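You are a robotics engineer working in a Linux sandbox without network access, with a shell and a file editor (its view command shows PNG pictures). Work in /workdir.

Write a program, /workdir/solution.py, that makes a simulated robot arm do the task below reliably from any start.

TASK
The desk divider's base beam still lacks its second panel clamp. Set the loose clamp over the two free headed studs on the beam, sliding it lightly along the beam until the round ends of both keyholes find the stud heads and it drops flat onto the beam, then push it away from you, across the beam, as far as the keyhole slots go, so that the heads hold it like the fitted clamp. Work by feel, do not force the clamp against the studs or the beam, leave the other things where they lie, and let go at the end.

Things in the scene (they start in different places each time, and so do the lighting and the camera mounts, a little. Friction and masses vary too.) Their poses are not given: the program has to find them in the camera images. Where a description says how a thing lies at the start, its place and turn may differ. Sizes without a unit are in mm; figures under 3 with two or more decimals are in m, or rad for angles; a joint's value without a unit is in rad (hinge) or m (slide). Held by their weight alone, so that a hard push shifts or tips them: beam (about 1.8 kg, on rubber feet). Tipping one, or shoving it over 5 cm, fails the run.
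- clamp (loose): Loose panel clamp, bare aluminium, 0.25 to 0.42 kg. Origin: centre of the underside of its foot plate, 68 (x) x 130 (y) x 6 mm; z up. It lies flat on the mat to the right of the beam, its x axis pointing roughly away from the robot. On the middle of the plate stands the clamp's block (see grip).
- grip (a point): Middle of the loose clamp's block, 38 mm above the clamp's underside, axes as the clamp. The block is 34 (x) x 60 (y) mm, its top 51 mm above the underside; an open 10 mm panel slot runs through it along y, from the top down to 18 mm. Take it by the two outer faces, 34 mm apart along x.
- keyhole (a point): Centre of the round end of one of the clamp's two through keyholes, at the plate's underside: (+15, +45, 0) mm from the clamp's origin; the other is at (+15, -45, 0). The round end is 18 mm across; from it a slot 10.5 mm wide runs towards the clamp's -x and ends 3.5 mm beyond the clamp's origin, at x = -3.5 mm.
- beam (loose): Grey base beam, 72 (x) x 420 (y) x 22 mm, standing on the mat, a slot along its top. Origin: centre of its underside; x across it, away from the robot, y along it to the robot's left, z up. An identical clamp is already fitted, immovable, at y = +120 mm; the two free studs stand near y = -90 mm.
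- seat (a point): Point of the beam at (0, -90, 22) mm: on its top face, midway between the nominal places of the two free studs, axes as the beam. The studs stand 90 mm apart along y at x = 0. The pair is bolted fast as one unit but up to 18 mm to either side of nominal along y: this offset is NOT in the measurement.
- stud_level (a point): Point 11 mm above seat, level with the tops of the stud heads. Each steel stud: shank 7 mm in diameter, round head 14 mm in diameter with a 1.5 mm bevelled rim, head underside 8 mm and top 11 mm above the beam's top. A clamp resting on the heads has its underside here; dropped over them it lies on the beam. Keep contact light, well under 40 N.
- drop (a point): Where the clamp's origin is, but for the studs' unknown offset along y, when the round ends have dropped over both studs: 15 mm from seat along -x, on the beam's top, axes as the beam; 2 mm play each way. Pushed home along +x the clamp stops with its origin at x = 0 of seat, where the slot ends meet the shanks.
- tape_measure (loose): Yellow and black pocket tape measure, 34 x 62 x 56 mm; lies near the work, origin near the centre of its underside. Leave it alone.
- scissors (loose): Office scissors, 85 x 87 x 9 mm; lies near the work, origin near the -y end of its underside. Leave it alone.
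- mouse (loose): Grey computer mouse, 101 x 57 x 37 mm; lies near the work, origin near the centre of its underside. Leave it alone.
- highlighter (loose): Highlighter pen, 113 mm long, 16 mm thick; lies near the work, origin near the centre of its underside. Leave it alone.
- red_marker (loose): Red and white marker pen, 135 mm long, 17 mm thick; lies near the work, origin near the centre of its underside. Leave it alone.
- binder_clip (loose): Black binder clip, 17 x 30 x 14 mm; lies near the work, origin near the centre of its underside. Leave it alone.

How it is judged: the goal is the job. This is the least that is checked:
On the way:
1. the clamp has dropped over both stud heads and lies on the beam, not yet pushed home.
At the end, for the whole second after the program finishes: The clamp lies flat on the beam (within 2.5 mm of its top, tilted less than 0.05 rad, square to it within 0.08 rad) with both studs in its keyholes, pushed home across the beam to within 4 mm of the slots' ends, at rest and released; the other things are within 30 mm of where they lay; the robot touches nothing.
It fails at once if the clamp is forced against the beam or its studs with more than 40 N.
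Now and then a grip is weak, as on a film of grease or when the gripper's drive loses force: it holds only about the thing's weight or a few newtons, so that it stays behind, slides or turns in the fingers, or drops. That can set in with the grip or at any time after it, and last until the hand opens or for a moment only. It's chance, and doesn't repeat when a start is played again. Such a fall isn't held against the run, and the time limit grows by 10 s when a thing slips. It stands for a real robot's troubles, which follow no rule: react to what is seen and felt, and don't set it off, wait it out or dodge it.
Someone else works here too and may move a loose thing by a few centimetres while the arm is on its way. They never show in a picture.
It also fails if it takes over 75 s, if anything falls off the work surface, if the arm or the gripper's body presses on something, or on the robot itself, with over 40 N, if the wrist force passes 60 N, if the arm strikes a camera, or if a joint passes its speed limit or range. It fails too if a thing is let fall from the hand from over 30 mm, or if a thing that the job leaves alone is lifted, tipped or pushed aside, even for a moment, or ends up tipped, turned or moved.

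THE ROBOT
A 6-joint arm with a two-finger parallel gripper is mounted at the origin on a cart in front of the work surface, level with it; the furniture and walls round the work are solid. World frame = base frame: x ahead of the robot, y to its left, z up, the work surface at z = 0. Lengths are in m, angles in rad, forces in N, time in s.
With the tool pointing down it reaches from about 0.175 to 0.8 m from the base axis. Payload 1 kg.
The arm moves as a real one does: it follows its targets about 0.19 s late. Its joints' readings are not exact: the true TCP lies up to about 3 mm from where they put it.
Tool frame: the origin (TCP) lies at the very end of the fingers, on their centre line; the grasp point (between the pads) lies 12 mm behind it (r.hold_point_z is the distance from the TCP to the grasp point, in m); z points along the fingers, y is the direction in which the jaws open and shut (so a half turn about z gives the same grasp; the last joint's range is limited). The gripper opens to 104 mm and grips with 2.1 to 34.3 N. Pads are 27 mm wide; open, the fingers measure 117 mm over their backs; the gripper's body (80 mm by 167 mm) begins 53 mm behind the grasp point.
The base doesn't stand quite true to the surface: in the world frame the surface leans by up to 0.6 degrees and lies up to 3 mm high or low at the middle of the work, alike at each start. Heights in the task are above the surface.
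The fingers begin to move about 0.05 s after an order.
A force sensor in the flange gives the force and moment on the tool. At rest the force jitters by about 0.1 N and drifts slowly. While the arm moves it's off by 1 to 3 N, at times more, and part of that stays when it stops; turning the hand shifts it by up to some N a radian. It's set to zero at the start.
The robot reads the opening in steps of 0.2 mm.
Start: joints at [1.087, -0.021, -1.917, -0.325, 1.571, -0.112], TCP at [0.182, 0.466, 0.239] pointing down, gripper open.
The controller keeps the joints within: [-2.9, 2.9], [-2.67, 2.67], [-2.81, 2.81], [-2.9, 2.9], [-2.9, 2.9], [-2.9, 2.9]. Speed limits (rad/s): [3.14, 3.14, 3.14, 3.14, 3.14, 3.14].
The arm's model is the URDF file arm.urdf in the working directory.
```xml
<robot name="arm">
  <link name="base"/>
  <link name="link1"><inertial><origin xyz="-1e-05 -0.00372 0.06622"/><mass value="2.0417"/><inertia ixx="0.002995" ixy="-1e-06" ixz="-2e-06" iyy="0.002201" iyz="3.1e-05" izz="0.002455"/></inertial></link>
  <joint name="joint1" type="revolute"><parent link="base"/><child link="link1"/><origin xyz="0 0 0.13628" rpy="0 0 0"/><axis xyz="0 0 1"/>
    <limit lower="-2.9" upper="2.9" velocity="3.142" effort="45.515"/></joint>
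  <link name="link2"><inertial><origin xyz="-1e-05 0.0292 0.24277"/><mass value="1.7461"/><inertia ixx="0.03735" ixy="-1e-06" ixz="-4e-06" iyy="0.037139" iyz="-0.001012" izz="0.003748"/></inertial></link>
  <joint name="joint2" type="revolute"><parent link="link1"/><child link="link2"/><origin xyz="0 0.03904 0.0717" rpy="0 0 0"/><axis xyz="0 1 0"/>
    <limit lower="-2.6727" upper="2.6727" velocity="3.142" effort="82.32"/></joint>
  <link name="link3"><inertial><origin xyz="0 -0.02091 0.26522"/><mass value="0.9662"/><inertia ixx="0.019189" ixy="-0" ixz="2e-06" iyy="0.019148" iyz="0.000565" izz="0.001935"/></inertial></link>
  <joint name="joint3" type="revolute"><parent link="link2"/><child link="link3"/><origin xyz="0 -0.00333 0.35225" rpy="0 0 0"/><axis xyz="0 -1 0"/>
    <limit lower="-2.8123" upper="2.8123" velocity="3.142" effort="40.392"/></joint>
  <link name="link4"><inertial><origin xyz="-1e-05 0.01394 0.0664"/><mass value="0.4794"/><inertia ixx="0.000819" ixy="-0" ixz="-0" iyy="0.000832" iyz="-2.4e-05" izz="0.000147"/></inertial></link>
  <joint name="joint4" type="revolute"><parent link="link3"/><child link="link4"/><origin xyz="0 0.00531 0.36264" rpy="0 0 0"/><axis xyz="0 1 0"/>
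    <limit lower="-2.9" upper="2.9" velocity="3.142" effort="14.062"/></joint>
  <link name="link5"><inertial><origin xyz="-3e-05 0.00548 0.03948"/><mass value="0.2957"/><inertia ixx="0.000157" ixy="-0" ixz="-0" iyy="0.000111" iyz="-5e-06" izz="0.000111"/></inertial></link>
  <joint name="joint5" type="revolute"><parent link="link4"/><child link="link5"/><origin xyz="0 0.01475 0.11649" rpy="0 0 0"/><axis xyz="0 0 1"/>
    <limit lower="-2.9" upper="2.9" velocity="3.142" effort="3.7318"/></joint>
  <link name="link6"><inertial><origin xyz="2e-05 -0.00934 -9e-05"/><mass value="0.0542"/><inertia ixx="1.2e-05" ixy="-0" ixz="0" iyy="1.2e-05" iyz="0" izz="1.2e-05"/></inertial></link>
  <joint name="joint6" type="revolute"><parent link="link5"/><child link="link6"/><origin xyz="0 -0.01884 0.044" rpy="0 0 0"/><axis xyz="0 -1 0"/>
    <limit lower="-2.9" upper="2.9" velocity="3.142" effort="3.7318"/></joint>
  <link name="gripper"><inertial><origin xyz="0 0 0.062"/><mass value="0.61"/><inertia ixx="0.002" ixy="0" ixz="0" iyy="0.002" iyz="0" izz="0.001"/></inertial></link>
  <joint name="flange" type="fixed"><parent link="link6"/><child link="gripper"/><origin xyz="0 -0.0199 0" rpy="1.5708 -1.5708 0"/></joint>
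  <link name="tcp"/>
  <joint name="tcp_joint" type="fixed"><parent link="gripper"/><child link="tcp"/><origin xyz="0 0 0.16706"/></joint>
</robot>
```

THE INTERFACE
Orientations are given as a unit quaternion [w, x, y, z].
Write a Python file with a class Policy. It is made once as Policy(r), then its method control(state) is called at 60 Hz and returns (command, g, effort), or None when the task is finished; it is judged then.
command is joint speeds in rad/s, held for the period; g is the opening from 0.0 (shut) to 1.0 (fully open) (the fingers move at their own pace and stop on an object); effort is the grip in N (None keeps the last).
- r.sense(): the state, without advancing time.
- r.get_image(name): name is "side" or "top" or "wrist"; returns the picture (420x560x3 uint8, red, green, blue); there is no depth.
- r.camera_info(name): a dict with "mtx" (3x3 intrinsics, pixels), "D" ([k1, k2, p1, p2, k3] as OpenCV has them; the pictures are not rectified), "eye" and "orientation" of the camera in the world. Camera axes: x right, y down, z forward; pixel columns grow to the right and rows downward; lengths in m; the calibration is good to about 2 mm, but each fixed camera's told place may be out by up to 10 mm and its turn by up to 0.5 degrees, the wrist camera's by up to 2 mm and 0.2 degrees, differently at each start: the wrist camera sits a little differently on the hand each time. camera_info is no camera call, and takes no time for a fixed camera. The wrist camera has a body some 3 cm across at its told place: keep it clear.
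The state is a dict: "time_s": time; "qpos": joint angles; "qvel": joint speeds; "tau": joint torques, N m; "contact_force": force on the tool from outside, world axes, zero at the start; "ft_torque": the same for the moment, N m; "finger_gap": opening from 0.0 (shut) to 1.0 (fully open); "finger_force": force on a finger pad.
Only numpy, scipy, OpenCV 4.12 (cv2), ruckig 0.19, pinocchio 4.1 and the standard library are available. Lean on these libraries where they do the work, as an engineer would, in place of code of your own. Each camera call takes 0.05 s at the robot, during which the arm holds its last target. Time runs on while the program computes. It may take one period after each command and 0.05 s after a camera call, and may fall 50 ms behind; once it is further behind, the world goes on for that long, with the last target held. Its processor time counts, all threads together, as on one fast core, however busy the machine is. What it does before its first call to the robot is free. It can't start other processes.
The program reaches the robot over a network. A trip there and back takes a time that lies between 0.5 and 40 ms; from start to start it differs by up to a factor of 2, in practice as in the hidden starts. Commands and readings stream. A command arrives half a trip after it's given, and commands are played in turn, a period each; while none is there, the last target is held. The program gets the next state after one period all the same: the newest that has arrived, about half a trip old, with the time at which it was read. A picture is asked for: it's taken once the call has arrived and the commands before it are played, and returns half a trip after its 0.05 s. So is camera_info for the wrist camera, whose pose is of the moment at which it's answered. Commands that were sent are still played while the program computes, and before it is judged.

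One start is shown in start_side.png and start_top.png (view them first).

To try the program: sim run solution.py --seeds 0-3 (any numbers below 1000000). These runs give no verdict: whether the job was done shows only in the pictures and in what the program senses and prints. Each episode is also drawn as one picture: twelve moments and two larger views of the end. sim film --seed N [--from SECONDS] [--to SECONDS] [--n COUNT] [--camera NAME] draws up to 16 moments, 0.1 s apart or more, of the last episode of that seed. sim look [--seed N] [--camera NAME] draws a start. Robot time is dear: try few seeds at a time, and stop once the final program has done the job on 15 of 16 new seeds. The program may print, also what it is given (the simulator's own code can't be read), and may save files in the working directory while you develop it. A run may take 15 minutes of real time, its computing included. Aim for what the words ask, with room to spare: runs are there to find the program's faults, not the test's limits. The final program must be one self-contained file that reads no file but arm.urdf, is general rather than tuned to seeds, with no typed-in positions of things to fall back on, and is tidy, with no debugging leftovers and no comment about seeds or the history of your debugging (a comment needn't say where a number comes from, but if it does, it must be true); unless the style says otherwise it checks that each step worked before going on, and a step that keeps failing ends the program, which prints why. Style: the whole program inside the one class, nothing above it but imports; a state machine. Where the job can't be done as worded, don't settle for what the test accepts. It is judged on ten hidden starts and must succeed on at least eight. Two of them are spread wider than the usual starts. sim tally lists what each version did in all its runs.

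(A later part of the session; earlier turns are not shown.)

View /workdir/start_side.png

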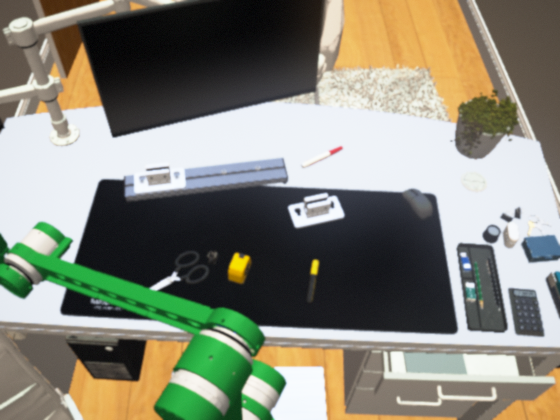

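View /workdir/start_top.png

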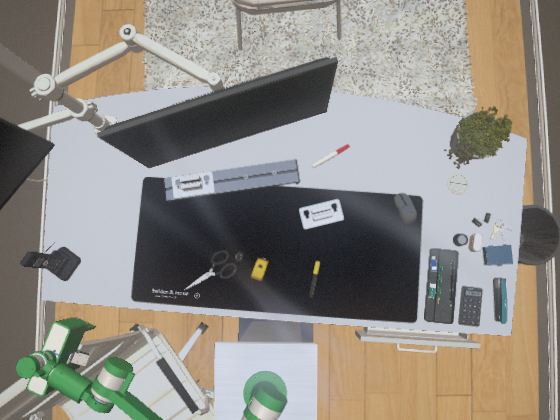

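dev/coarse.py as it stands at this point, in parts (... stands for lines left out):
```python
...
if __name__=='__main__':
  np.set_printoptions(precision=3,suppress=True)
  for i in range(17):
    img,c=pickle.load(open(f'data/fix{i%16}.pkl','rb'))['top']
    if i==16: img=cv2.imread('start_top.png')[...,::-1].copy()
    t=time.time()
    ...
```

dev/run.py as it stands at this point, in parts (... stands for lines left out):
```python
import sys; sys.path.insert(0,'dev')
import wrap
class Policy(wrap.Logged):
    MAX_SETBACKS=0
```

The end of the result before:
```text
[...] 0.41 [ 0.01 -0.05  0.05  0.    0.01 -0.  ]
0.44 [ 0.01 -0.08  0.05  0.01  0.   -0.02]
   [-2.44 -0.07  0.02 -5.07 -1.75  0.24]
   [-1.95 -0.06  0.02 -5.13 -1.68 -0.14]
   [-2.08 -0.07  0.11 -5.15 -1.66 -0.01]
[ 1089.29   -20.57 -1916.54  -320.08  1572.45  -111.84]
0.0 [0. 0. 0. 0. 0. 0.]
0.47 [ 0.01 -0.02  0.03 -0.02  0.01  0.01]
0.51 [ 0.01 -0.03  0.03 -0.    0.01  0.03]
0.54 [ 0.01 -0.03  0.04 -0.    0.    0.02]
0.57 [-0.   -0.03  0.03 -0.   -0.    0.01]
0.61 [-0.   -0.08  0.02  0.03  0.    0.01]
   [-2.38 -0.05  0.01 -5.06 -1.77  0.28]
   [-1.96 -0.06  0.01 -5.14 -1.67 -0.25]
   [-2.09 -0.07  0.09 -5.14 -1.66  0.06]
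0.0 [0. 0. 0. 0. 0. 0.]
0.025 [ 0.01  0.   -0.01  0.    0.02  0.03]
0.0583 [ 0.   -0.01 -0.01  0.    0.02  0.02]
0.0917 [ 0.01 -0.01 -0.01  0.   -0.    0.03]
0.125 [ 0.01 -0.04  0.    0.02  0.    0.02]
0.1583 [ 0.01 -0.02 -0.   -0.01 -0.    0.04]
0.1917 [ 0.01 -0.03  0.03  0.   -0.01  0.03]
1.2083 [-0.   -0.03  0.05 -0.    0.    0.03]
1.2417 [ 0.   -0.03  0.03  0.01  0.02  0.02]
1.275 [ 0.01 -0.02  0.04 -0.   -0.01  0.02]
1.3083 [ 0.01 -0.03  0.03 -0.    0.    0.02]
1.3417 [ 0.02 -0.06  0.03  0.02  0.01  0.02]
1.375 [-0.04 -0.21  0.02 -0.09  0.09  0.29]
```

```bash
cd /workdir; cat > solution.py <<'E'
from collections import Counter, deque
from types import SimpleNamespace

import cv2
import numpy as np
import pinocchio as pin
from ruckig import InputParameter, Ruckig, Trajectory
from scipy.optimize import least_squares


class Policy:
    """Fits the loose panel clamp on the beam's two free studs.

    A state machine: each state is a generator that yields joint speeds, one period at a time,
    and returns the name of the next state. A check that fails raises Setback, which names the
    state to go on from; a state that has too many setbacks ends the program.

    Poses, all with the axes of their thing:
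      seat   the beam's nominal seat, as the top camera sees it
      studs  the point of the beam's top midway between the free studs, by the wrist camera
      clamp  the loose clamp, while it is not held
      held   the clamp in the hand's frame while it is held, otherwise None
    """

    class Setback(Exception):
        """Arguments: what went wrong, and the state to go on from."""

    DT = 1 / 60
    MAX_SETBACKS = 3

    # Sizes from the task, m.
    JAW_SPAN = 0.104
    BLOCK_WIDTH = 0.034
    GRIP_HEIGHT = 0.038
    BEAM_TOP = 0.022
    STUD_Y = 0.045
    HEAD_TOP = 0.011
    DROP_X = -0.015

    # Choices, m and N.
    LOOK_HEIGHT = 0.12                  # of the TCP
    CARRY_HEIGHT = 0.066                # of the clamp's underside: clears the tape measure
    HOVER = (DROP_X, 0.040, 0.026)      # from `studs`: the near stud shows past the plate's end
    SLIDE_START = 0.006                 # from the studs, along the beam
    APPROACH_GAP = 0.062                # keeps the fingers over the clamp's own plate
    LOOSE_GAP = 0.038
    SLIP_LIMIT = 0.004
    GRIP_FORCE = 34.0
    TOUCH_FORCE = 4.0
    PUSH_FORCE = 5.0
    BUMP_FORCE = 10.0

    # Which of (x, y, z, turn about x, about y, about z) a fit may change.
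    PLANAR, LEVEL, FULL = [0, 1, 5], [0, 1, 2, 5], [0, 1, 2, 3, 4, 5]

    def __init__(self, r):
        self.r = r
        self.arm = pin.buildModelFromUrdf("arm.urdf")
        self.arm_data = self.arm.createData()
        self.tcp = self.arm.getFrameId("tcp")
        self.build_models()
        # The hand in the clamp's frame: jaws across the block, wrist camera on the -y side.
        self.tcp_height = self.GRIP_HEIGHT - abs(r.hold_point_z)
        self.grip = self.frame(z=self.tcp_height, yaw=-np.pi / 2, roll=np.pi)

        self.forces = deque(maxlen=18)
        self.trail = deque(maxlen=7)
        self.observe(r.sense())
        self.rebase()
        self.park = self.hand
        self.opening = self.JAW_SPAN
        self.tare = np.zeros(3)
        self.seat = self.studs = self.studs_from_seat = None
        self.clamp = self.held = self.resting_place = None

        self.setbacks = Counter()
        self.states = {state.__name__: state for state in (
            self.survey, self.find_studs, self.find_clamp, self.approach, self.grasp, self.lift,
            self.carry, self.align, self.set_down, self.slide, self.sink, self.loosen, self.push,
            self.release, self.put_back, self.stand_back)}
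        self.enter("survey")

    def control(self, state):
        self.observe(state)
        while self.state in self.states:
            try:
                return next(self.running), self.opening / self.JAW_SPAN, self.GRIP_FORCE
            except StopIteration as end:
                self.enter(end.value)
            except self.Setback as setback:
                reason, resume = setback.args
                self.setbacks[self.state] += 1
                if self.setbacks[self.state] > self.MAX_SETBACKS:
                    print(f"Giving up, '{self.state}' keeps failing: {reason}.")
                    resume = "failed"
                else:
                    print(f"In '{self.state}' {reason}; going on with '{resume}'.")
                self.enter(resume)
        return None

    def enter(self, name):
        self.state = name
        if name in self.states:
            self.running = self.states[name]()

    def observe(self, state):
        self.sensed = state
        self.hand = self.forward(np.array(state["qpos"]))
        self.gap = state["finger_gap"] * self.JAW_SPAN
        self.forces.append(np.array(state["contact_force"]))
        self.trail.append(self.hand.translation.copy())

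    # ------------------------------------------------------------------ states

    def survey(self):
        """Find the beam and the loose clamp roughly, from above."""
        yield from self.settle()
        view = self.top_view()
        middle = view.pose.translation[:2]
        self.seat = self.locate_beam(view, self.frame(*middle, self.BEAM_TOP), 0.35, 0.6)
        if self.seat is None:
            raise self.Setback("the beam is not in the top picture", "survey")
        self.hide(view, self.seat, [self.box((-.036, .036), (-.12, .30), (0,))], margin=1)
        guesses = [self.frame(*middle, yaw=yaw) for yaw in np.arange(-1.4, 1.41, 0.1)]
        score, self.clamp = self.match(view, self.plate_edges, guesses, 0.45)[0]
        if score < 0.5:
            if self.resting_place is None:
                raise self.Setback("the clamp is not in the top picture", "survey")
            self.clamp = self.seat      # It fell and is not beside the beam: look on the beam.
        return "find_studs"

    def find_studs(self):
        """Look at the free studs from close by, keeping the hand on the robot's side of them."""
        height = self.LOOK_HEIGHT - self.BEAM_TOP - self.tcp_height
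        yield from self.move(self.seat * self.frame(-0.045, -0.012, height) * self.grip)
        yield from self.settle()
        seat = self.locate_beam(self.top_view(), self.seat, 0.08, 0.24)
        if seat is None:
            raise self.Setback("the beam is gone from the top picture", "stand_back")
        self.seat = seat
        studs = self.locate_studs(self.wrist_view(), seat, self.LEVEL, (-1, 1))
        self.rebase()
        if studs is None:
            raise self.Setback("the studs are not in the wrist picture", "find_studs")
        self.studs, self.studs_from_seat = studs, seat.actInv(studs)
        return "find_clamp"

    def find_clamp(self):
        """Look down on the place where the clamp was last known to be."""
        yield from self.withdraw()
        height = self.LOOK_HEIGHT - self.tcp_height
        yield from self.move(self.upright(self.clamp, height) * self.grip)
        yield from self.settle()
        view = self.wrist_view()
        flat = [self.upright(self.clamp, 0.0) * self.frame(yaw=yaw) for yaw in np.arange(-0.48, 0.5, 0.08)]
        fallen = [pose * self.frame(z=z, roll=roll, pitch=pitch) for pose in flat for z in (0.01, 0.028)
                  for roll, pitch in ((0, 0), (0.17, 0), (-0.17, 0), (0, 0.3), (0, -0.3))]
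        clamp = self.locate_clamp(view, [flat, fallen], 0.07)
        if clamp is None:
            raise self.Setback("the clamp is not under the hand", "stand_back")
        self.clamp = clamp
        return "approach"

    def approach(self):
        """Check from just above the block that the clamp has not moved, then go down round it."""
        yield from self.move(self.clamp * self.frame(z=0.042) * self.grip)
        self.opening = self.APPROACH_GAP
        yield from self.settle()
        clamp = self.locate_clamp(self.wrist_view(), [[self.clamp]], 0.006)
        if clamp is None or self.distance(clamp, self.clamp) > 0.006:
            raise self.Setback("the clamp has moved", "find_clamp")
        self.clamp = clamp
        if self.resting_place is None:
            self.resting_place = clamp
        yield from self.move(clamp * self.grip, speed=0.06)
        yield from self.settle()
        return "loosen" if self.on_studs(clamp) else "grasp"

    def grasp(self):
        """Shut the fingers on the block."""
        yield from self.set_jaws(0.0)
        if abs(self.gap - self.BLOCK_WIDTH) > 0.003:
            raise self.Setback("the fingers did not shut on the block", "find_clamp")
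        if self.grip_is_weak():
            raise self.Setback("the fingers hardly press", "find_clamp")
        self.held = self.grip.inverse()
        return "lift"

    def lift(self):
        """Raise the clamp clear of everything and level it."""
        raised = self.upright(self.hand * self.held, self.CARRY_HEIGHT) * self.held.inverse()
        yield from self.rise_to(raised.translation[2], speed=0.1)
        yield from self.move(raised)
        yield from self.check_grip()
        return "carry"

    def carry(self):
        """Go to the beam's line and then along it, away from the things that lie about."""
        self.follow_beam()
        along = np.clip(self.studs.actInv(self.hand).translation[1], -0.2, self.HOVER[1])
        yield from self.bring(self.frame(0.0, along, self.CARRY_HEIGHT - self.BEAM_TOP), speed=0.25)
        yield from self.check_grip()
        self.follow_beam()
        yield from self.bring(self.frame(*self.HOVER), speed=0.25)
        return "align"

    def align(self):
        """Measure the held clamp and a stud in one picture, so that calibration errors cancel."""
        yield from self.settle()
        view = self.wrist_view()
        self.measure_held(view)
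        before = self.studs
        if not self.measure_studs(view, self.hand * self.held):
            raise self.Setback("the near stud is not in sight", "carry")
        if self.distance(before, self.studs) > 0.008:
            raise self.Setback("the beam has moved", "carry")
        return "set_down"

    def set_down(self):
        """Rest the clamp on the stud heads, a little along the beam from where it will drop."""
        yield from self.bring(self.frame(self.DROP_X, self.SLIDE_START, self.HEAD_TOP + 0.004), speed=0.1)
        yield from self.settle()
        self.zero_force()
        touched = yield from self.feel(-self.studs.rotation[:, 2], 0.009, self.TOUCH_FORCE)
        return "slide" if touched else "sink"

    def slide(self):
        """Slide along the beam under light pressure until the clamp gives way downwards."""
        _, along, up = self.studs.rotation.T
        start = self.hand.translation.copy()
        while (start - self.hand.translation) @ up < 0.0025:
            load = self.load()
            slid = (start - self.target.translation) @ along
            if slid > 3 * self.SLIDE_START or abs(load @ along) > 2 * self.TOUCH_FORCE:
                yield from self.rise_to(self.hand.translation[2] + 0.015, speed=0.05)
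                raise self.Setback("the keyholes did not find the heads", "carry")
            sinking = np.clip(0.0012 * (self.TOUCH_FORCE - load @ up), -0.005, 0.005)
            yield self.creep(-0.003 * along - sinking * up)
        return "sink"

    def sink(self):
        """Let the clamp down over the heads until the beam bears it."""
        height = self.studs.actInv(self.hand * self.held).translation[2]
        yield from self.feel(-self.studs.rotation[:, 2], height + 0.003, self.TOUCH_FORCE)
        self.let_go()
        return "loosen"

    def loosen(self):
        """Ease the fingers, so that the clamp settles by its own weight, and see how it lies."""
        yield from self.set_jaws(self.LOOSE_GAP)
        yield from self.inspect()
        if not self.on_studs(self.clamp):
            yield from self.move(self.upright(self.clamp, self.clamp.translation[2]) * self.grip, speed=0.03)
            yield from self.settle()
            raise self.Setback("the clamp has not dropped over both studs", "grasp")
        return "push"

    def push(self):
        """Push the block across the beam with the near finger until the slot ends stop it."""
        across = self.studs.rotation[:, 0]
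        way = -self.studs.actInv(self.hand * self.grip.inverse()).translation[0]
        play = (self.gap - self.BLOCK_WIDTH) / 2
        self.zero_force()
        stopped = yield from self.feel(across, way + play + 0.005, self.PUSH_FORCE)
        yield from self.move(self.frame(*(-play * across)) * self.target, speed=0.02)
        self.clamp = self.frame(*((self.hand.translation - self.clamp.translation) @ across * across)) * self.clamp
        yield from self.inspect()
        if not (stopped and self.is_home(self.clamp)):
            raise self.Setback("the clamp did not stop at the slot ends", "loosen")
        return "release"

    def release(self):
        """Open, draw back, and check that the clamp has stayed home."""
        yield from self.set_jaws(self.APPROACH_GAP)
        yield from self.move(self.clamp * self.frame(x=-0.005, z=0.045) * self.grip, speed=0.1)
        yield from self.inspect()
        if not self.is_home(self.clamp):
            raise self.Setback("the clamp has not stayed home", "find_clamp")
        print("The clamp is home and released.")
        return "done"

    def put_back(self):
        """Set the clamp down where it lay at first, to take it afresh."""
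        for height in (self.CARRY_HEIGHT, 0.03):
            above = self.frame(z=height) * self.resting_place
            yield from self.move(above * self.held.inverse(), speed=0.2)
        yield from self.settle()
        self.zero_force()
        yield from self.feel(np.array([0.0, 0.0, -1.0]), 0.034, self.TOUCH_FORCE, speed=0.018)
        self.let_go()
        return "find_clamp"

    def stand_back(self):
        """Clear the top camera's view."""
        yield from self.withdraw()
        yield from self.move(self.park)
        return "survey"

    # ------------------------------------------------------------------ checks

    def grip_is_weak(self):
        return self.sensed["finger_force"] < 0.4 * self.GRIP_FORCE

    def check_grip(self):
        """Stop, and make sure that the clamp still sits as it was taken."""
        yield from self.settle()
        self.measure_held(self.wrist_view())
        if self.distance(self.held, self.grip.inverse()) > self.SLIP_LIMIT:
            raise self.Setback("the clamp has slipped in the fingers", "put_back")
        if self.grip_is_weak():
            raise self.Setback("the grip has gone weak", "put_back")

    def inspect(self):
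        """Measure the clamp and the studs again, when the clamp lies on the beam."""
        yield from self.settle()
        view = self.wrist_view()
        perched = [self.clamp * self.frame(z=z, roll=roll, pitch=pitch) for z in (0, 0.006, 0.012)
                   for roll in (-0.1, 0, 0.1) for pitch in (-0.15, 0, 0.15)]
        clamp = self.locate_clamp(view, [[self.clamp], perched], 0.012)
        if clamp is None:
            raise self.Setback("the clamp is not seen on the beam", "find_clamp")
        self.clamp = clamp
        self.measure_studs(view, clamp)

    def on_studs(self, clamp):
        """Whether the clamp lies flat on the beam with the studs in its keyholes."""
        rel = self.studs.actInv(clamp)
        x, y, z = rel.translation
        return (self.DROP_X - 0.004 < x < 0.004 and abs(y) < 0.004 and abs(z) < 0.005
                and self.tilt(rel) < 0.05 and abs(self.yaw(rel)) < 0.06)

    def is_home(self, clamp):
        return self.on_studs(clamp) and self.studs.actInv(clamp).translation[0] > -0.002

    # ------------------------------------------------------------------ motion and touch

    def forward(self, q):
        pin.framesForwardKinematics(self.arm, self.arm_data, q)
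        return self.arm_data.oMf[self.tcp].copy()

    def rebase(self):
        """Take the resting joints' readings for their targets, which removes a steady offset."""
        self.q, self.target = np.array(self.sensed["qpos"]), self.hand

    def let_go(self):
        self.clamp, self.held = self.hand * self.held, None

    def step_to(self, pose):
        """The joint speeds that take the commanded hand to a nearby pose in one period."""
        if self.held is not None and self.gap < self.BLOCK_WIDTH - 0.006:
            self.let_go()
            raise self.Setback("the clamp has left the fingers", "find_clamp")
        q = self.q.copy()
        for _ in range(2):
            error = pin.log6(self.forward(q).actInv(pose)).vector
            jacobian = pin.computeFrameJacobian(self.arm, self.arm_data, q, self.tcp)
            q += jacobian.T @ np.linalg.solve(jacobian @ jacobian.T + 1e-6 * np.eye(6), error)
        q = np.clip(q, self.arm.lowerPositionLimit + 0.03, self.arm.upperPositionLimit - 0.03)
        speeds = (q - self.q) / self.DT
        speeds /= max(1.0, np.max(np.abs(speeds) / (0.7 * self.arm.velocityLimit)))
        self.q = self.q + speeds * self.DT
        self.target = pose
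        return speeds

    def creep(self, velocity):
        return self.step_to(self.frame(*(velocity * self.DT)) * self.target)

    def move(self, goal, speed=0.35):
        """Take the hand to a pose in a straight line."""
        start = self.target
        shift = goal.translation - start.translation
        turn = pin.log3(goal.rotation @ start.rotation.T)
        swing = np.arctan2(*goal.translation[1::-1]) - np.arctan2(*start.translation[1::-1])
        if abs(self.q[5] + swing - turn[2]) > np.pi and abs(turn[2]) > 2:
            turn *= 1 - 2 * np.pi / np.linalg.norm(turn)    # The long way suits the last joint.
        length = max(np.linalg.norm(shift), 0.2 * np.linalg.norm(turn), 1e-6)
        limits, profile = InputParameter(1), Trajectory(1)
        limits.current_position, limits.target_position = [0.0], [length]
        limits.max_velocity, limits.max_acceleration, limits.max_jerk = [speed], [0.8], [5.0]
        Ruckig(1).calculate(limits, profile)
        for time in np.arange(self.DT, profile.duration + self.DT, self.DT):
            share = profile.at_time(min(time, profile.duration))[0][0] / length
            yield from self.guarded_step(pin.SE3(pin.exp3(share * turn) @ start.rotation,
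                                                 start.translation + share * shift))

    def guarded_step(self, pose):
        """One period of free motion: the hand gives way to a force that rises suddenly."""
        jolt, rise = self.forces[-1] - self.forces[0], self.forces[-1] - self.forces[len(self.forces) // 2]
        size = np.linalg.norm(jolt)
        if size > self.BUMP_FORCE and jolt @ rise > 0 and jolt @ (pose.translation - self.hand.translation) < 0:
            away = self.frame(*(0.004 * jolt / size)) * self.hand
            for _ in range(30):
                yield self.step_to(away)
            raise self.Setback("the hand met something", "lift" if self.held is not None else
                               "find_clamp" if self.studs is not None else "stand_back")
        yield self.step_to(pose)

    def bring(self, pose, speed):
        """Take the held clamp to a pose given in the studs' frame."""
        yield from self.move(self.studs * pose * self.held.inverse(), speed)

    def rise_to(self, height, speed=0.2):
        if height > self.target.translation[2] + 0.002:
            yield from self.move(self.frame(z=height - self.target.translation[2]) * self.target, speed)

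    def withdraw(self):
        """Free the fingers from whatever they are round, rise, and open wide."""
        if self.opening < self.APPROACH_GAP:
            yield from self.set_jaws(self.APPROACH_GAP)
        yield from self.rise_to(self.LOOK_HEIGHT)
        self.opening = self.JAW_SPAN

    def settle(self):
        """Wait until the arm has caught up with its target."""
        for tick in range(90):
            yield from self.guarded_step(self.target)
            if tick >= 12 and np.linalg.norm(self.trail[-1] - self.trail[0]) < 0.0002:
                return

    def set_jaws(self, opening):
        """Order an opening and wait until the fingers stand still."""
        self.opening = opening
        gaps = deque(maxlen=8)
        for tick in range(120):
            yield self.step_to(self.target)
            gaps.append(self.gap)
            if tick >= 18 and np.ptp(gaps) < 0.0003:
                return

    def zero_force(self):
        self.tare = np.mean(list(self.forces)[-6:], axis=0)

    def load(self):
        """The force on the hand since it was last zeroed."""
        return np.mean(list(self.forces)[-3:], axis=0) - self.tare

    def feel(self, direction, distance, force, speed=0.005):
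        """Creep along a direction until it is resisted with `force`; False if it never is."""
        start = self.target.translation.copy()
        while -self.load() @ direction < force:
            if (self.target.translation - start) @ direction > distance + 0.2 * speed:
                return False
            yield self.creep(speed * direction)
        # The arm lags its target, and would press on: take most of that lead back.
        lead = (self.target.translation - self.hand.translation) @ direction
        for _ in range(4):
            yield self.creep(-0.7 * lead * direction / (4 * self.DT))
        return True

    # ------------------------------------------------------------------ finding things

    def top_view(self):
        return self.make_view(self.r.get_image("top"), self.r.camera_info("top"))

    def wrist_view(self):
        """A wrist picture with the hand masked out. The arm must be at rest."""
        view = self.make_view(self.r.get_image("wrist"), self.r.camera_info("wrist"))
        self.observe(self.r.sense())
        fingers = [self.box((-.015, .015), side * (self.gap / 2 + np.array([0, .009])), (-.075, .001))
                   for side in (-1, 1)]
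        palm = self.box((0, .04), (-.083, .083), (-.108,))
        self.hide(view, self.hand, [*fingers, palm])
        return view

    def locate_beam(self, view, guess, reach, turn):
        """The beam's nominal seat in a top picture, or None."""
        guesses = [guess * self.frame(yaw=yaw) for yaw in np.arange(-turn, turn + 0.01, 0.04)]
        score, seat = self.match(view, self.beam_edges, guesses, reach)[0]
        return self.fit(view, self.beam_edges, seat, self.PLANAR, (3, 2, 2))[0] if score > 0.35 else None

    def follow_beam(self):
        """If the top camera shows that the beam was moved, move the studs with it."""
        seat = self.locate_beam(self.top_view(), self.seat, 0.08, 0.24)
        if seat is not None:
            self.seat, studs = seat, seat * self.studs_from_seat
            if self.distance(studs, self.studs) > 0.006:
                self.studs = studs

    def locate_studs(self, view, guess, free, sides):
        """The studs' frame from the beam's edges and the heads on the given sides, or None."""
        guesses = [guess * self.frame(yaw=yaw) for yaw in np.arange(-0.09, 0.1, 0.03)]
        pose = self.match(view, self.rail_edges, guesses, 0.04, shrink=2)[0][1]
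        pose = pose * self.frame(y=pose.actInv(guess).translation[1])
        pose, _ = self.fit(view, self.rail_edges, pose, [axis for axis in free if axis != 1])
        ys = np.arange(-0.044, 0.044, 0.0004)
        contrast = np.min([self.stud_contrast(view, pose, ys + side * self.STUD_Y) for side in sides], axis=0)
        pose, quality = self.fit(view, np.vstack([self.rail_edges, self.socket_edges]),
                                 pose * self.frame(y=ys[contrast.argmax()]), free, (3, 2, 2))
        return pose if contrast.max() > 25 and quality > 0.6 else None

    def measure_studs(self, view, clamp):
        """Update the studs from the near one, seen past the clamp or in its keyhole."""
        self.hide(view, clamp, self.clamp_solids)
        cv2.fillConvexPoly(view.clear, self.outline(view, clamp, self.keyhole_window), 1)
        studs = self.locate_studs(view, self.studs, self.PLANAR, (-1,))
        if studs is not None:
            self.studs = studs
        return studs is not None

    def locate_clamp(self, view, rounds, reach):
        """The clamp's pose or None. Each round is a list of guesses; a good fit ends the search."""
        best, best_quality = None, 0.55
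        for guesses in rounds:
            for _, guess in self.match(view, self.clamp_edges, guesses, reach, shrink=2)[:5]:
                pose, quality = self.fit(view, self.clamp_edges, guess, self.FULL)
                if self.tilt(pose) < 0.08:
                    level, level_quality = self.fit(view, self.clamp_edges,
                                                    self.upright(pose, pose.translation[2]), self.LEVEL, (3, 2))
                    if self.tilt(pose) < 0.03 or level_quality > quality - 0.03:
                        pose, quality = level, max(quality, level_quality)
                if quality > 0.78:
                    return pose
                if quality > best_quality:
                    best, best_quality = pose, quality
        return best

    def measure_held(self, view):
        """Update the clamp's pose in the hand: it may have slid down or turned between the pads."""
        pads = self.hand * self.grip.inverse() * self.frame(z=self.GRIP_HEIGHT)
        slipped = [pads * self.frame(roll=roll) * self.frame(z=-self.GRIP_HEIGHT - slip)
                   for roll in np.arange(-0.6, 0.61, 0.12) for slip in (0, 0.008, 0.016, 0.024)]
        clamp = self.locate_clamp(view, [[self.hand * self.held], slipped], 0.012)
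        if clamp is None:
            raise self.Setback("the clamp is not seen in the fingers", "put_back")
        self.held = self.hand.actInv(clamp)

E
python3 - <<'E'
rest='''    # ------------------------------------------------------------------ vision

    def make_view(self, image, info):
        """A grey picture, the pixels of it that may be used, and its camera."""
        grey = image.astype(np.float32).mean(axis=2)
        rotation = pin.Quaternion(*map(float, info["orientation"])).normalized().matrix()
        return SimpleNamespace(grey=grey, clear=np.ones(grey.shape, np.uint8),
                               pose=pin.SE3(rotation, np.array(info["eye"], float)),
                               mtx=np.array(info["mtx"]), dist=np.array(info["D"]))

    @staticmethod
    def project(view, pose, points):
        rel = view.pose.actInv(pose)
        return cv2.projectPoints(np.ascontiguousarray(points), pin.log3(rel.rotation),
                                 rel.translation.copy(), view.mtx, view.dist)[0][:, 0]

    def project_edges(self, view, pose, model):
        """Pixels of the model's edge points, and unit normals towards their brighter side."""
        pixels = self.project(view, pose, model[:, :3])
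        along = self.project(view, pose, model[:, :3] + 1e-4 * model[:, 3:6]) - pixels
        along /= np.linalg.norm(along, axis=1, keepdims=True)
        return pixels, np.column_stack([along[:, 1], -along[:, 0]])

    @staticmethod
    def unproject(view, pixel, z):
        ray = cv2.undistortPoints(np.array([[pixel]], float), view.mtx, view.dist)[0, 0]
        ray = view.pose.rotation @ np.append(ray, 1.0)
        return view.pose.translation + ray * (z - view.pose.translation[2]) / ray[2]

    @staticmethod
    def sample(image, pixels):
        return cv2.remap(image, pixels.astype(np.float32), None, cv2.INTER_LINEAR)

    def outline(self, view, pose, solid):
        return cv2.convexHull(self.project(view, pose, solid).round().astype(np.int32))

    def hide(self, view, pose, solids, margin=3):
        """Mark the pixels that the convex solids cover as not to be used."""
        for solid in solids:
            hull = self.outline(view, pose, solid)
            cv2.fillConvexPoly(view.clear, hull, 0)
            cv2.polylines(view.clear, [hull], True, 0, 2 * margin)

    def match(self, view, model, guesses, reach, shrink=1):
        """Slide each guess over the picture by up to `reach`; (score, pose) pairs, best first."""
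        grey = cv2.GaussianBlur(view.grey, (0, 0), 0.9 * shrink)[::shrink, ::shrink]
        slope = (cv2.Sobel(grey, cv2.CV_32F, 1, 0) + 1j * cv2.Sobel(grey, cv2.CV_32F, 0, 1)) / 8
        strength = np.abs(slope) + 1e-6
        weight = view.clear[::shrink, ::shrink] * strength ** 2 / (strength ** 2 + 16)
        field = self.direction_channels(slope / strength) * weight[..., None].astype(np.float32)
        found = []
        for guess in guesses:
            pixels, normals = self.project_edges(view, guess, model)
            cells = (pixels / shrink).round().astype(int)
            low, size = cells.min(axis=0), np.ptp(cells, axis=0) + 1
            votes = self.direction_channels(normals[:, 0] + 1j * normals[:, 1])
            votes *= np.where(model[:, 6:], 0.5, [0, 0, 1, 1]) / len(model)
            template = np.zeros((size[1], size[0], 4), np.float32)
            np.add.at(template, tuple((cells - low).T[::-1]), votes)
            span = int(reach * view.mtx[0, 0] / view.pose.actInv(guess).translation[2] / shrink)
            crop = np.column_stack([np.eye(2), span - low])
            window = cv2.warpAffine(field, crop, (size + 2 * span).tolist(), flags=cv2.INTER_NEAREST)
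            _, score, _, peak = cv2.minMaxLoc(cv2.matchTemplate(window, template, cv2.TM_CCORR))
            origin = self.project(view, guess, np.zeros((1, 3)))[0] + (np.array(peak) - span) * shrink
            found.append((score, pin.SE3(guess.rotation, self.unproject(view, origin, guess.translation[2]))))
        return sorted(found, key=lambda hit: -hit[0])

    @staticmethod
    def direction_channels(unit):
        """A direction and its doubled angle: the second pair ignores which side is brighter."""
        return np.stack([unit.real, unit.imag, (unit ** 2).real, (unit ** 2).imag], -1).astype(np.float32)

    def find_edges(self, view, pose, model, radius):
        """For each model point: whether it is in sight, and the nearby edge along its normal."""
        pixels, normals = self.project_edges(view, pose, model)
        steps = np.arange(-radius - 1, radius + 1.1, 0.5)
        probes = pixels[:, None] + steps[None, :, None] * normals[:, None]
        visible = self.sample(view.clear, probes)[:, [0, len(steps) // 2, -1]].all(axis=1)
        profile = cv2.GaussianBlur(self.sample(view.grey, probes), (7, 1), 1.2)
        slope = profile[:, 2:] - profile[:, :-2]
        slope = np.where(model[:, 6:], np.maximum(slope, 0), np.abs(slope))
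        before, here, after = slope[:, :-2], slope[:, 1:-1], slope[:, 2:]
        peaks = (here >= before) & (here > after) & (here > 3)
        merit = peaks * np.sqrt(here) * np.exp(-(steps[2:-2] / radius) ** 2)
        best = np.arange(len(model)), merit.argmax(axis=1)
        bend = np.maximum(2 * here[best] - before[best] - after[best], 1e-6)
        offset = steps[2:-2][best[1]] + 0.25 * (after[best] - before[best]) / bend
        return SimpleNamespace(visible=visible, found=visible & peaks[best], offset=offset,
                               normals=normals, pixels=pixels + offset[:, None] * normals)

    def fit(self, view, model, pose, free, radii=(8, 5, 3, 2)):
        """Refine the `free` components of a pose; also the share of visible edges it explains."""
        scale = np.array([0.001, 0.001, 0.001, 0.02, 0.02, 0.02])[free]

        def moved(start, values):
            twist = np.zeros(6)
            twist[free] = values
            return start * pin.exp6(twist)

        def misfit(values, start, points, pixels, normals):
            error = self.project(view, moved(start, values), points) - pixels
            return np.append((error * normals).sum(axis=1), 0.2 * values / scale)

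        for radius in radii:
            seen = self.find_edges(view, pose, model, radius)
            use = seen.found
            if use.sum() < 20:
                return pose, 0.0
            best = least_squares(misfit, np.zeros(len(free)), x_scale=scale, loss="cauchy",
                                 f_scale=radius / 4, max_nfev=12,
                                 args=(pose, model[use, :3], seen.pixels[use], seen.normals[use]))
            pose = moved(pose, best.x)
        seen = self.find_edges(view, pose, model, 2)
        return pose, (seen.found & (np.abs(seen.offset) < 1.2)).sum() / max(seen.visible.sum(), 30)

    def stud_contrast(self, view, pose, ys):
        """How much brighter a head's ring is than its socket, at places along the beam's middle."""
        turn = np.linspace(0, 2 * np.pi, 12, endpoint=False)
        circle = np.column_stack([np.cos(turn), np.sin(turn), 0 * turn])
        centres = self.box([0], ys, [self.HEAD_TOP])
        points = centres[:, None] + np.vstack([0.0011 * circle, 0.0040 * circle])
        pixels = self.project(view, pose, points.reshape(-1, 3)).reshape(len(ys), -1, 2)
        grey = self.sample(view.grey, pixels)
        contrast = np.sort(grey[:, 12:], axis=1)[:, :3].mean(axis=1) - grey[:, :12].mean(axis=1)
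        return contrast * self.sample(view.clear, pixels).all(axis=1)

    # ------------------------------------------------------------------ geometry

    def build_models(self):
        """The edges that the cameras see of the clamp and of the beam."""
        self.plate_edges = self.edges(6, [(34, -58), (34, 58)], [(-34, 58), (-34, -58)],
                                      [(-28, -65), (28, -65)], [(28, 65), (-28, 65)], step=3)
        keyhole = self.edges(6, [(7.5, -50.25), (-3.5, -50.25), (-3.5, -39.75), (7.5, -39.75)],
                             [(11, -36), (19.5, -36), (24, -40.5), (24, -49.5), (19.5, -54), (11, -54)])
        block_foot = self.edges(6, [(15, -30), (-15, -30)])
        block_top = self.edges(50, [(-15, -29.5), (-7, -29.5)], [(7, -29.5), (15, -29.5)], step=1.5)
        block_slot = self.edges(50, [(5.1, 24), (5.1, -24)], [(-5.1, -24), (-5.1, 24)], step=4)
        self.clamp_edges = np.vstack([self.plate_edges, keyhole, block_foot, block_top, block_slot])
        self.clamp_solids = [self.box((-.034, .034), (-.065, .065), (0, .006)),
                             self.box((-.017, .017), (-.030, .030), (.006, .051))]
        self.keyhole_window = self.box((-.009, .024), (-.054, -.036), (.006,))

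        # The whole beam with its slot and the fitted clamp's ends, in the frame `seat`.
        self.beam_edges = np.vstack([
            self.edges(0, [(-36, -118), (36, -118), (36, 298), (-36, 298), (-36, -118)], step=4),
            self.edges(0, [(4.5, 140), (4.5, -118)], [(-4.5, -118), (-4.5, 140)], step=6),
            self.edges(6, [(-34, 145), (34, 145)], [(34, 275), (-34, 275)])])

        # The beam round the free studs, and the dark sockets in their heads, in the frame `studs`.
        self.rail_edges = np.vstack([
            self.edges(0, [(36, -95), (36, 110)], [(-36, 110), (-36, -95)], step=3, polar=False),
            *[self.edges(0, [(4.5, b), (4.5, a)], [(-4.5, a), (-4.5, b)], step=3)
              for a, b in ((-95, -56), (-34, 28), (58, 110))]])
        turn = np.linspace(0, -2 * np.pi, 17)
        self.socket_edges = np.vstack([
            self.edges(11, list(zip(2.3 * np.cos(turn), y + 2.3 * np.sin(turn)))) for y in (-45, 45)])

    @staticmethod
    def edges(z, *lines, step=2.0, polar=True):
        """Sample polylines (mm) into rows of point (m), tangent and 'is brighter on its left'."""
        rows = []
        for line in lines:
            corners = np.array([(x, y, z) for x, y in line], float)
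            for a, b in zip(corners, corners[1:]):
                length = np.linalg.norm(b - a)
                count = max(1, round(length / step))
                rows += [[*(a + (b - a) * (i + 0.5) / count) / 1000, *(b - a) / length, polar]
                         for i in range(count)]
        return np.array(rows)

    @staticmethod
    def box(xs, ys, zs):
        return np.array([(x, y, z) for x in xs for y in ys for z in zs], float)

    @staticmethod
    def frame(x=0.0, y=0.0, z=0.0, yaw=0.0, roll=0.0, pitch=0.0):
        return pin.SE3(pin.rpy.rpyToMatrix(roll, pitch, yaw), np.array([x, y, z], float))

    def upright(self, pose, z):
        """The pose without its tilt, at another height."""
        return self.frame(*pose.translation[:2], z, self.yaw(pose))

    @staticmethod
    def yaw(pose):
        return np.arctan2(-pose.rotation[0, 1], pose.rotation[1, 1])

    @staticmethod
    def tilt(pose):
        return np.arccos(min(pose.rotation[2, 2], 1.0))

    @staticmethod
    def distance(a, b):
        """How far two poses are apart, a turn counting as its arc at the clamp's ends."""
        rel = a.actInv(b)
        return max(np.linalg.norm(rel.translation), 0.065 * np.linalg.norm(pin.log3(rel.rotation)))
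'''
open('solution.py','a').write(rest)
E
cat > dev/t.py <<'E'
from rep import *
P=mk()
for i in range(17):
    img,c=pickle.load(open(f'data/fix{i%16}.pkl','rb'))['top']
    if i==16: img=cv2.imread('start_top.png')[...,::-1].copy()
    t=time.time(); view=P.make_view(img,c); mid=view.pose.translation[:2]; g=P.frame(*mid,.022)
    sc=P.match(view,P.beam_edges,[g*P.frame(yaw=y) for y in np.arange(-.6,.61,.04)],.35)[0][0]
    seat=P.locate_beam(view,g,.35,.6)
    P.hide(view, seat, [P.box((-.036, .036), (-.12, .30), (0,))], margin=1)
    G=[P.frame(*mid, yaw=yaw) for yaw in np.arange(-1.4, 1.41, 0.1)]
    s,k=P.match(view,P.plate_edges,G,.45)[0]
    P.hide(view,k,P.clamp_solids); s2,k2=P.match(view,P.plate_edges,G,.45)[0]
    s3,k3=P.match(view,P.beam_edges,[g*P.frame(yaw=y) for y in np.arange(-.6,.61,.04)],.35)[0]
    print(i,'%.2f'%sc,desc(seat)[[0,1,5]],'2nd %.2f'%s3,'| %.2f'%s,desc(k)[[0,1,5]],'2nd %.2f'%s2,desc(k2)[[0,1,5]])
E
python3 dev/t.py; sed -i 's/MAX_SETBACKS=0/pass/' dev/run.py; sim run dev/run.py --seeds 6,15
```

```text
0 0.89 [545.531  65.601  -0.162] 2nd 0.45 | 0.99 [ 492.2   -245.289    0.1  ] 2nd 0.58 [285.276 303.968  -0.1  ]
1 0.86 [494.021  46.17   -0.021] 2nd 0.49 | 0.99 [ 368.535 -345.854    0.1  ] 2nd 0.59 [ 183.91  -366.653    0.   ]
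2 0.88 [535.081  71.195  -0.133] 2nd 0.49 | 0.99 [ 537.71  -213.343    0.1  ] 2nd 0.60 [ 194.528 -373.329    0.   ]
3 0.89 [528.197  27.762   0.073] 2nd 0.47 | 0.99 [ 443.217 -180.323    0.3  ] 2nd 0.59 [108.611 359.076   0.7  ]
4 0.88 [543.272 -18.114  -0.142] 2nd 0.46 | 0.99 [ 455.53  -307.555    0.6  ] 2nd 0.57 [ 183.955 -367.302   -0.1  ]
5 0.86 [566.984  82.621   0.134] 2nd 0.44 | 0.99 [ 484.238 -338.809   -0.5  ] 2nd 0.59 [ 188.453 -373.123    0.   ]
6 0.87 [502.853  -4.734   0.132] 2nd 0.50 | 0.99 [ 437.329 -237.873    0.3  ] 2nd 0.59 [ 190.51  -383.043    0.   ]
7 0.88 [585.021 -16.147  -0.082] 2nd 0.46 | 0.99 [ 435.408 -368.38     0.6  ] 2nd 0.59 [ 191.304 -379.461    0.   ]
8 0.88 [521.777 -32.828   0.116] 2nd 0.43 | 0.99 [ 456.722 -342.321   -0.6  ] 2nd 0.60 [ 186.56  -382.312    0.   ]
9 0.88 [537.956  42.417  -0.121] 2nd 0.47 | 0.99 [ 546.059 -233.25     0.   ] 2nd 0.60 [ 195.495 -375.707   -0.1  ]
10 0.86 [504.356  98.515  -0.017] 2nd 0.49 | 0.98 [ 440.867 -183.592    0.2  ] 2nd 0.60 [ 189.474 -370.214    0.   ]
11 0.87 [525.599   8.605  -0.149] 2nd 0.47 | 0.99 [ 440.772 -210.179    0.5  ] 2nd 0.62 [ 179.474 -375.698    0.   ]
12 0.89 [557.759 -91.788   0.075] 2nd 0.50 | 0.99 [ 426.339 -123.989    0.3  ] 2nd 0.60 [ 187.987 -370.046    0.   ]
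13 0.87 [537.958  50.337  -0.138] 2nd 0.52 | 0.98 [ 462.651 -378.043   -0.1  ] 2nd 0.58 [ 203.333 -370.934   -0.1  ]
14 0.88 [542.288  -9.363  -0.107] 2nd 0.51 | 0.99 [ 507.089 -281.022    0.   ] 2nd 0.61 [ 189.07  -370.441   -0.1  ]
15 0.85 [555.847  69.662  -0.144] 2nd 0.49 | 0.99 [ 373.245 -362.116   -0.2  ] 2nd 0.59 [ 191.117 -374.791    0.   ]
16 0.57 [666.305  36.668   0.145] 2nd 0.38 | 0.98 [ 545.883 -157.252    0.2  ] 2nd 0.63 [ 179.503 -365.438   -0.1  ]
seed 6: ran (29.92 s, 1.61 s of it while the program computed)
  peaks (forces smoothed over 0.04 s; joint_speed as a share of its limit): {'wrist_N': 9.61, 'joint_speed': 0.29}
  printed:
    data/run_42676073.pkl
    0.0 survey || studs None || clamp None
    0.2 find_studs || studs None || clamp None
    4.2 find_clamp || studs 503.9 -5.5 23.8 | 0.000 -0.000 0.128 || clamp -95.7 -221.9 -23.8 | 0.000 -0.000 0.172
    6.0 approach || studs 503.9 -5.5 23.8 | 0.000 -0.000 0.128 || clamp -95.9 -216.6 -21.0 | 0.000 -0.000 0.151
    8.8 grasp || studs 503.9 -5.5 23.8 | 0.000 -0.000 0.128 || clamp -96.1 -216.4 -21.4 | 0.000 -0.000 0.151
    9.1 lift || studs 503.9 -5.5 23.8 | 0.000 -0.000 0.128 || clamp held 0.0 0.0 0.0 | 0.000 -0.000 0.000 at -95.6 -216.1 -21.3 | -0.000 -0.001 0.150
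    10.7 carry || studs 503.9 -5.5 23.8 | 0.000 -0.000 0.128 || clamp held -0.9 -0.0 -0.2 | -0.000 -0.000 -0.000 at -96.6 -216.3 41.9 | 0.000 -0.000 0.150
    14.3 align || studs 503.9 -5.5 23.8 | 0.000 -0.000 0.128 || clamp held -0.9 -0.0 -0.2 | 0.000 -0.000 -0.000 at -13.6 32.6 26.7 | 0.004 -0.000 0.007
    14.9 set_down || studs 503.8 -5.4 23.8 | 0.000 -0.000 0.129 || clamp held -0.9 0.1 -0.4 | 0.002 -0.000 -0.001 at -14.8 39.0 25.9 | 0.000 0.000 -0.003
    17.5 slide || studs 503.8 -5.4 23.8 | 0.000 -0.000 0.129 || clamp held -0.9 0.1 -0.4 | 0.002 -0.000 -0.001 at -13.3 6.0 11.0 | 0.001 -0.005 -0.000
    19.5 sink || studs 503.8 -5.4 23.8 | 0.000 -0.000 0.129 || clamp held -0.9 0.1 -0.4 | 0.002 -0.000 -0.001 at -15.1 0.6 8.5 | -0.000 0.000 0.000
    21.4 loosen || studs 503.8 -5.4 23.8 | 0.000 -0.000 0.129 || clamp -13.9 -0.1 0.3 | 0.002 -0.004 0.002
    22.1 push || studs 503.6 -5.6 23.8 | 0.000 -0.000 0.130 || clamp -13.8 0.1 0.1 | 0.000 -0.000 0.002
    26.6 release || studs 503.9 -5.3 23.8 | 0.000 -0.000 0.132 || clamp 0.2 -0.1 1.6 | 0.000 0.000 -0.002
    The clamp is home and released.
    28.5 done || studs 504.1 -5.5 23.8 | 0.000 -0.000 0.128 || clamp -0.3 -0.7 3.7 | -0.038 0.004 -0.002
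seed 15: ran (36.98 s, 2.19 s of it while the program computed)
  peaks (forces smoothed over 0.04 s; joint_speed as a share of its limit): {'wrist_N': 9.05, 'joint_speed': 0.37}
  printed:
    data/run_42777047.pkl
    0.0 survey || studs None || clamp None
    0.2 find_studs || studs None || clamp None
    4.5 find_clamp || studs 556.1 68.0 23.0 | 0.000 0.000 -0.146 || clamp -118.6 -452.1 -23.0 | 0.000 0.000 -0.054
    7.0 approach || studs 556.1 68.0 23.0 | 0.000 0.000 -0.146 || clamp -116.4 -452.3 -20.2 | 0.000 0.000 -0.073
    9.8 grasp || studs 556.1 68.0 23.0 | 0.000 0.000 -0.146 || clamp -116.5 -452.3 -20.5 | 0.000 0.000 -0.074
    10.1 lift || studs 556.1 68.0 23.0 | 0.000 0.000 -0.146 || clamp held 0.0 0.0 0.0 | 0.000 -0.000 0.000 at -116.6 -452.3 -20.6 | -0.001 0.001 -0.073
    In 'lift' the clamp has left the fingers; going on with 'find_clamp'.
    10.7 find_clamp || studs 556.1 68.0 23.0 | 0.000 0.000 -0.146 || clamp -117.0 -451.7 3.7 | 0.001 0.002 -0.073
    12.6 approach || studs 556.1 68.0 23.0 | 0.000 0.000 -0.146 || clamp -115.6 -451.9 -20.0 | 0.000 0.000 -0.072
    15.4 grasp || studs 556.1 68.0 23.0 | 0.000 0.000 -0.146 || clamp -115.7 -451.9 -20.4 | 0.000 0.000 -0.072
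    15.7 lift || studs 556.1 68.0 23.0 | 0.000 0.000 -0.146 || clamp held 0.0 0.0 0.0 | 0.000 -0.000 0.000 at -115.8 -451.9 -20.5 | -0.002 0.001 -0.072
    17.3 carry || studs 556.1 68.0 23.0 | 0.000 0.000 -0.146 || clamp held 1.5 -0.1 0.1 | -0.000 -0.000 0.004 at -114.2 -451.8 43.0 | 0.000 0.000 -0.068
    21.4 align || studs 556.1 68.0 23.0 | 0.000 0.000 -0.146 || clamp held 1.5 -0.1 0.2 | -0.000 -0.000 0.004 at -15.9 32.7 26.6 | 0.004 0.001 0.007
    22.0 set_down || studs 555.9 68.0 23.0 | 0.000 0.000 -0.144 || clamp held 1.5 -0.0 0.1 | 0.001 0.000 0.004 at -14.5 39.4 25.9 | 0.000 0.000 -0.002
    24.4 slide || studs 555.9 68.0 23.0 | 0.000 0.000 -0.144 || clamp held 1.5 -0.0 0.1 | 0.001 0.000 0.004 at -13.9 6.4 11.3 | 0.001 -0.004 0.001
    26.5 sink || studs 555.9 68.0 23.0 | 0.000 0.000 -0.144 || clamp held 1.5 -0.0 0.1 | 0.001 0.000 0.004 at -14.9 1.0 8.8 | 0.000 -0.001 0.001
    28.4 loosen || studs 555.9 68.0 23.0 | 0.000 0.000 -0.144 || clamp -14.0 0.2 0.7 | 0.001 -0.004 0.004
    29.0 push || studs 555.8 67.8 23.0 | 0.000 0.000 -0.144 || clamp -13.9 0.5 0.5 | 0.000 -0.000 0.001
    33.6 release || studs 555.9 67.6 23.0 | 0.000 0.000 -0.146 || clamp 0.2 0.2 1.8 | 0.000 0.000 -0.002
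    The clamp is home and released.
    35.5 done || studs 556.2 67.9 23.0 | 0.000 0.000 -0.145 || clamp -0.2 -0.2 3.6 | -0.035 0.005 -0.003
seed 6 drawn, picture: /workdir/pics/film_24_6.png
seed 15 drawn, picture: /workdir/pics/film_24_15.png
2 run
```

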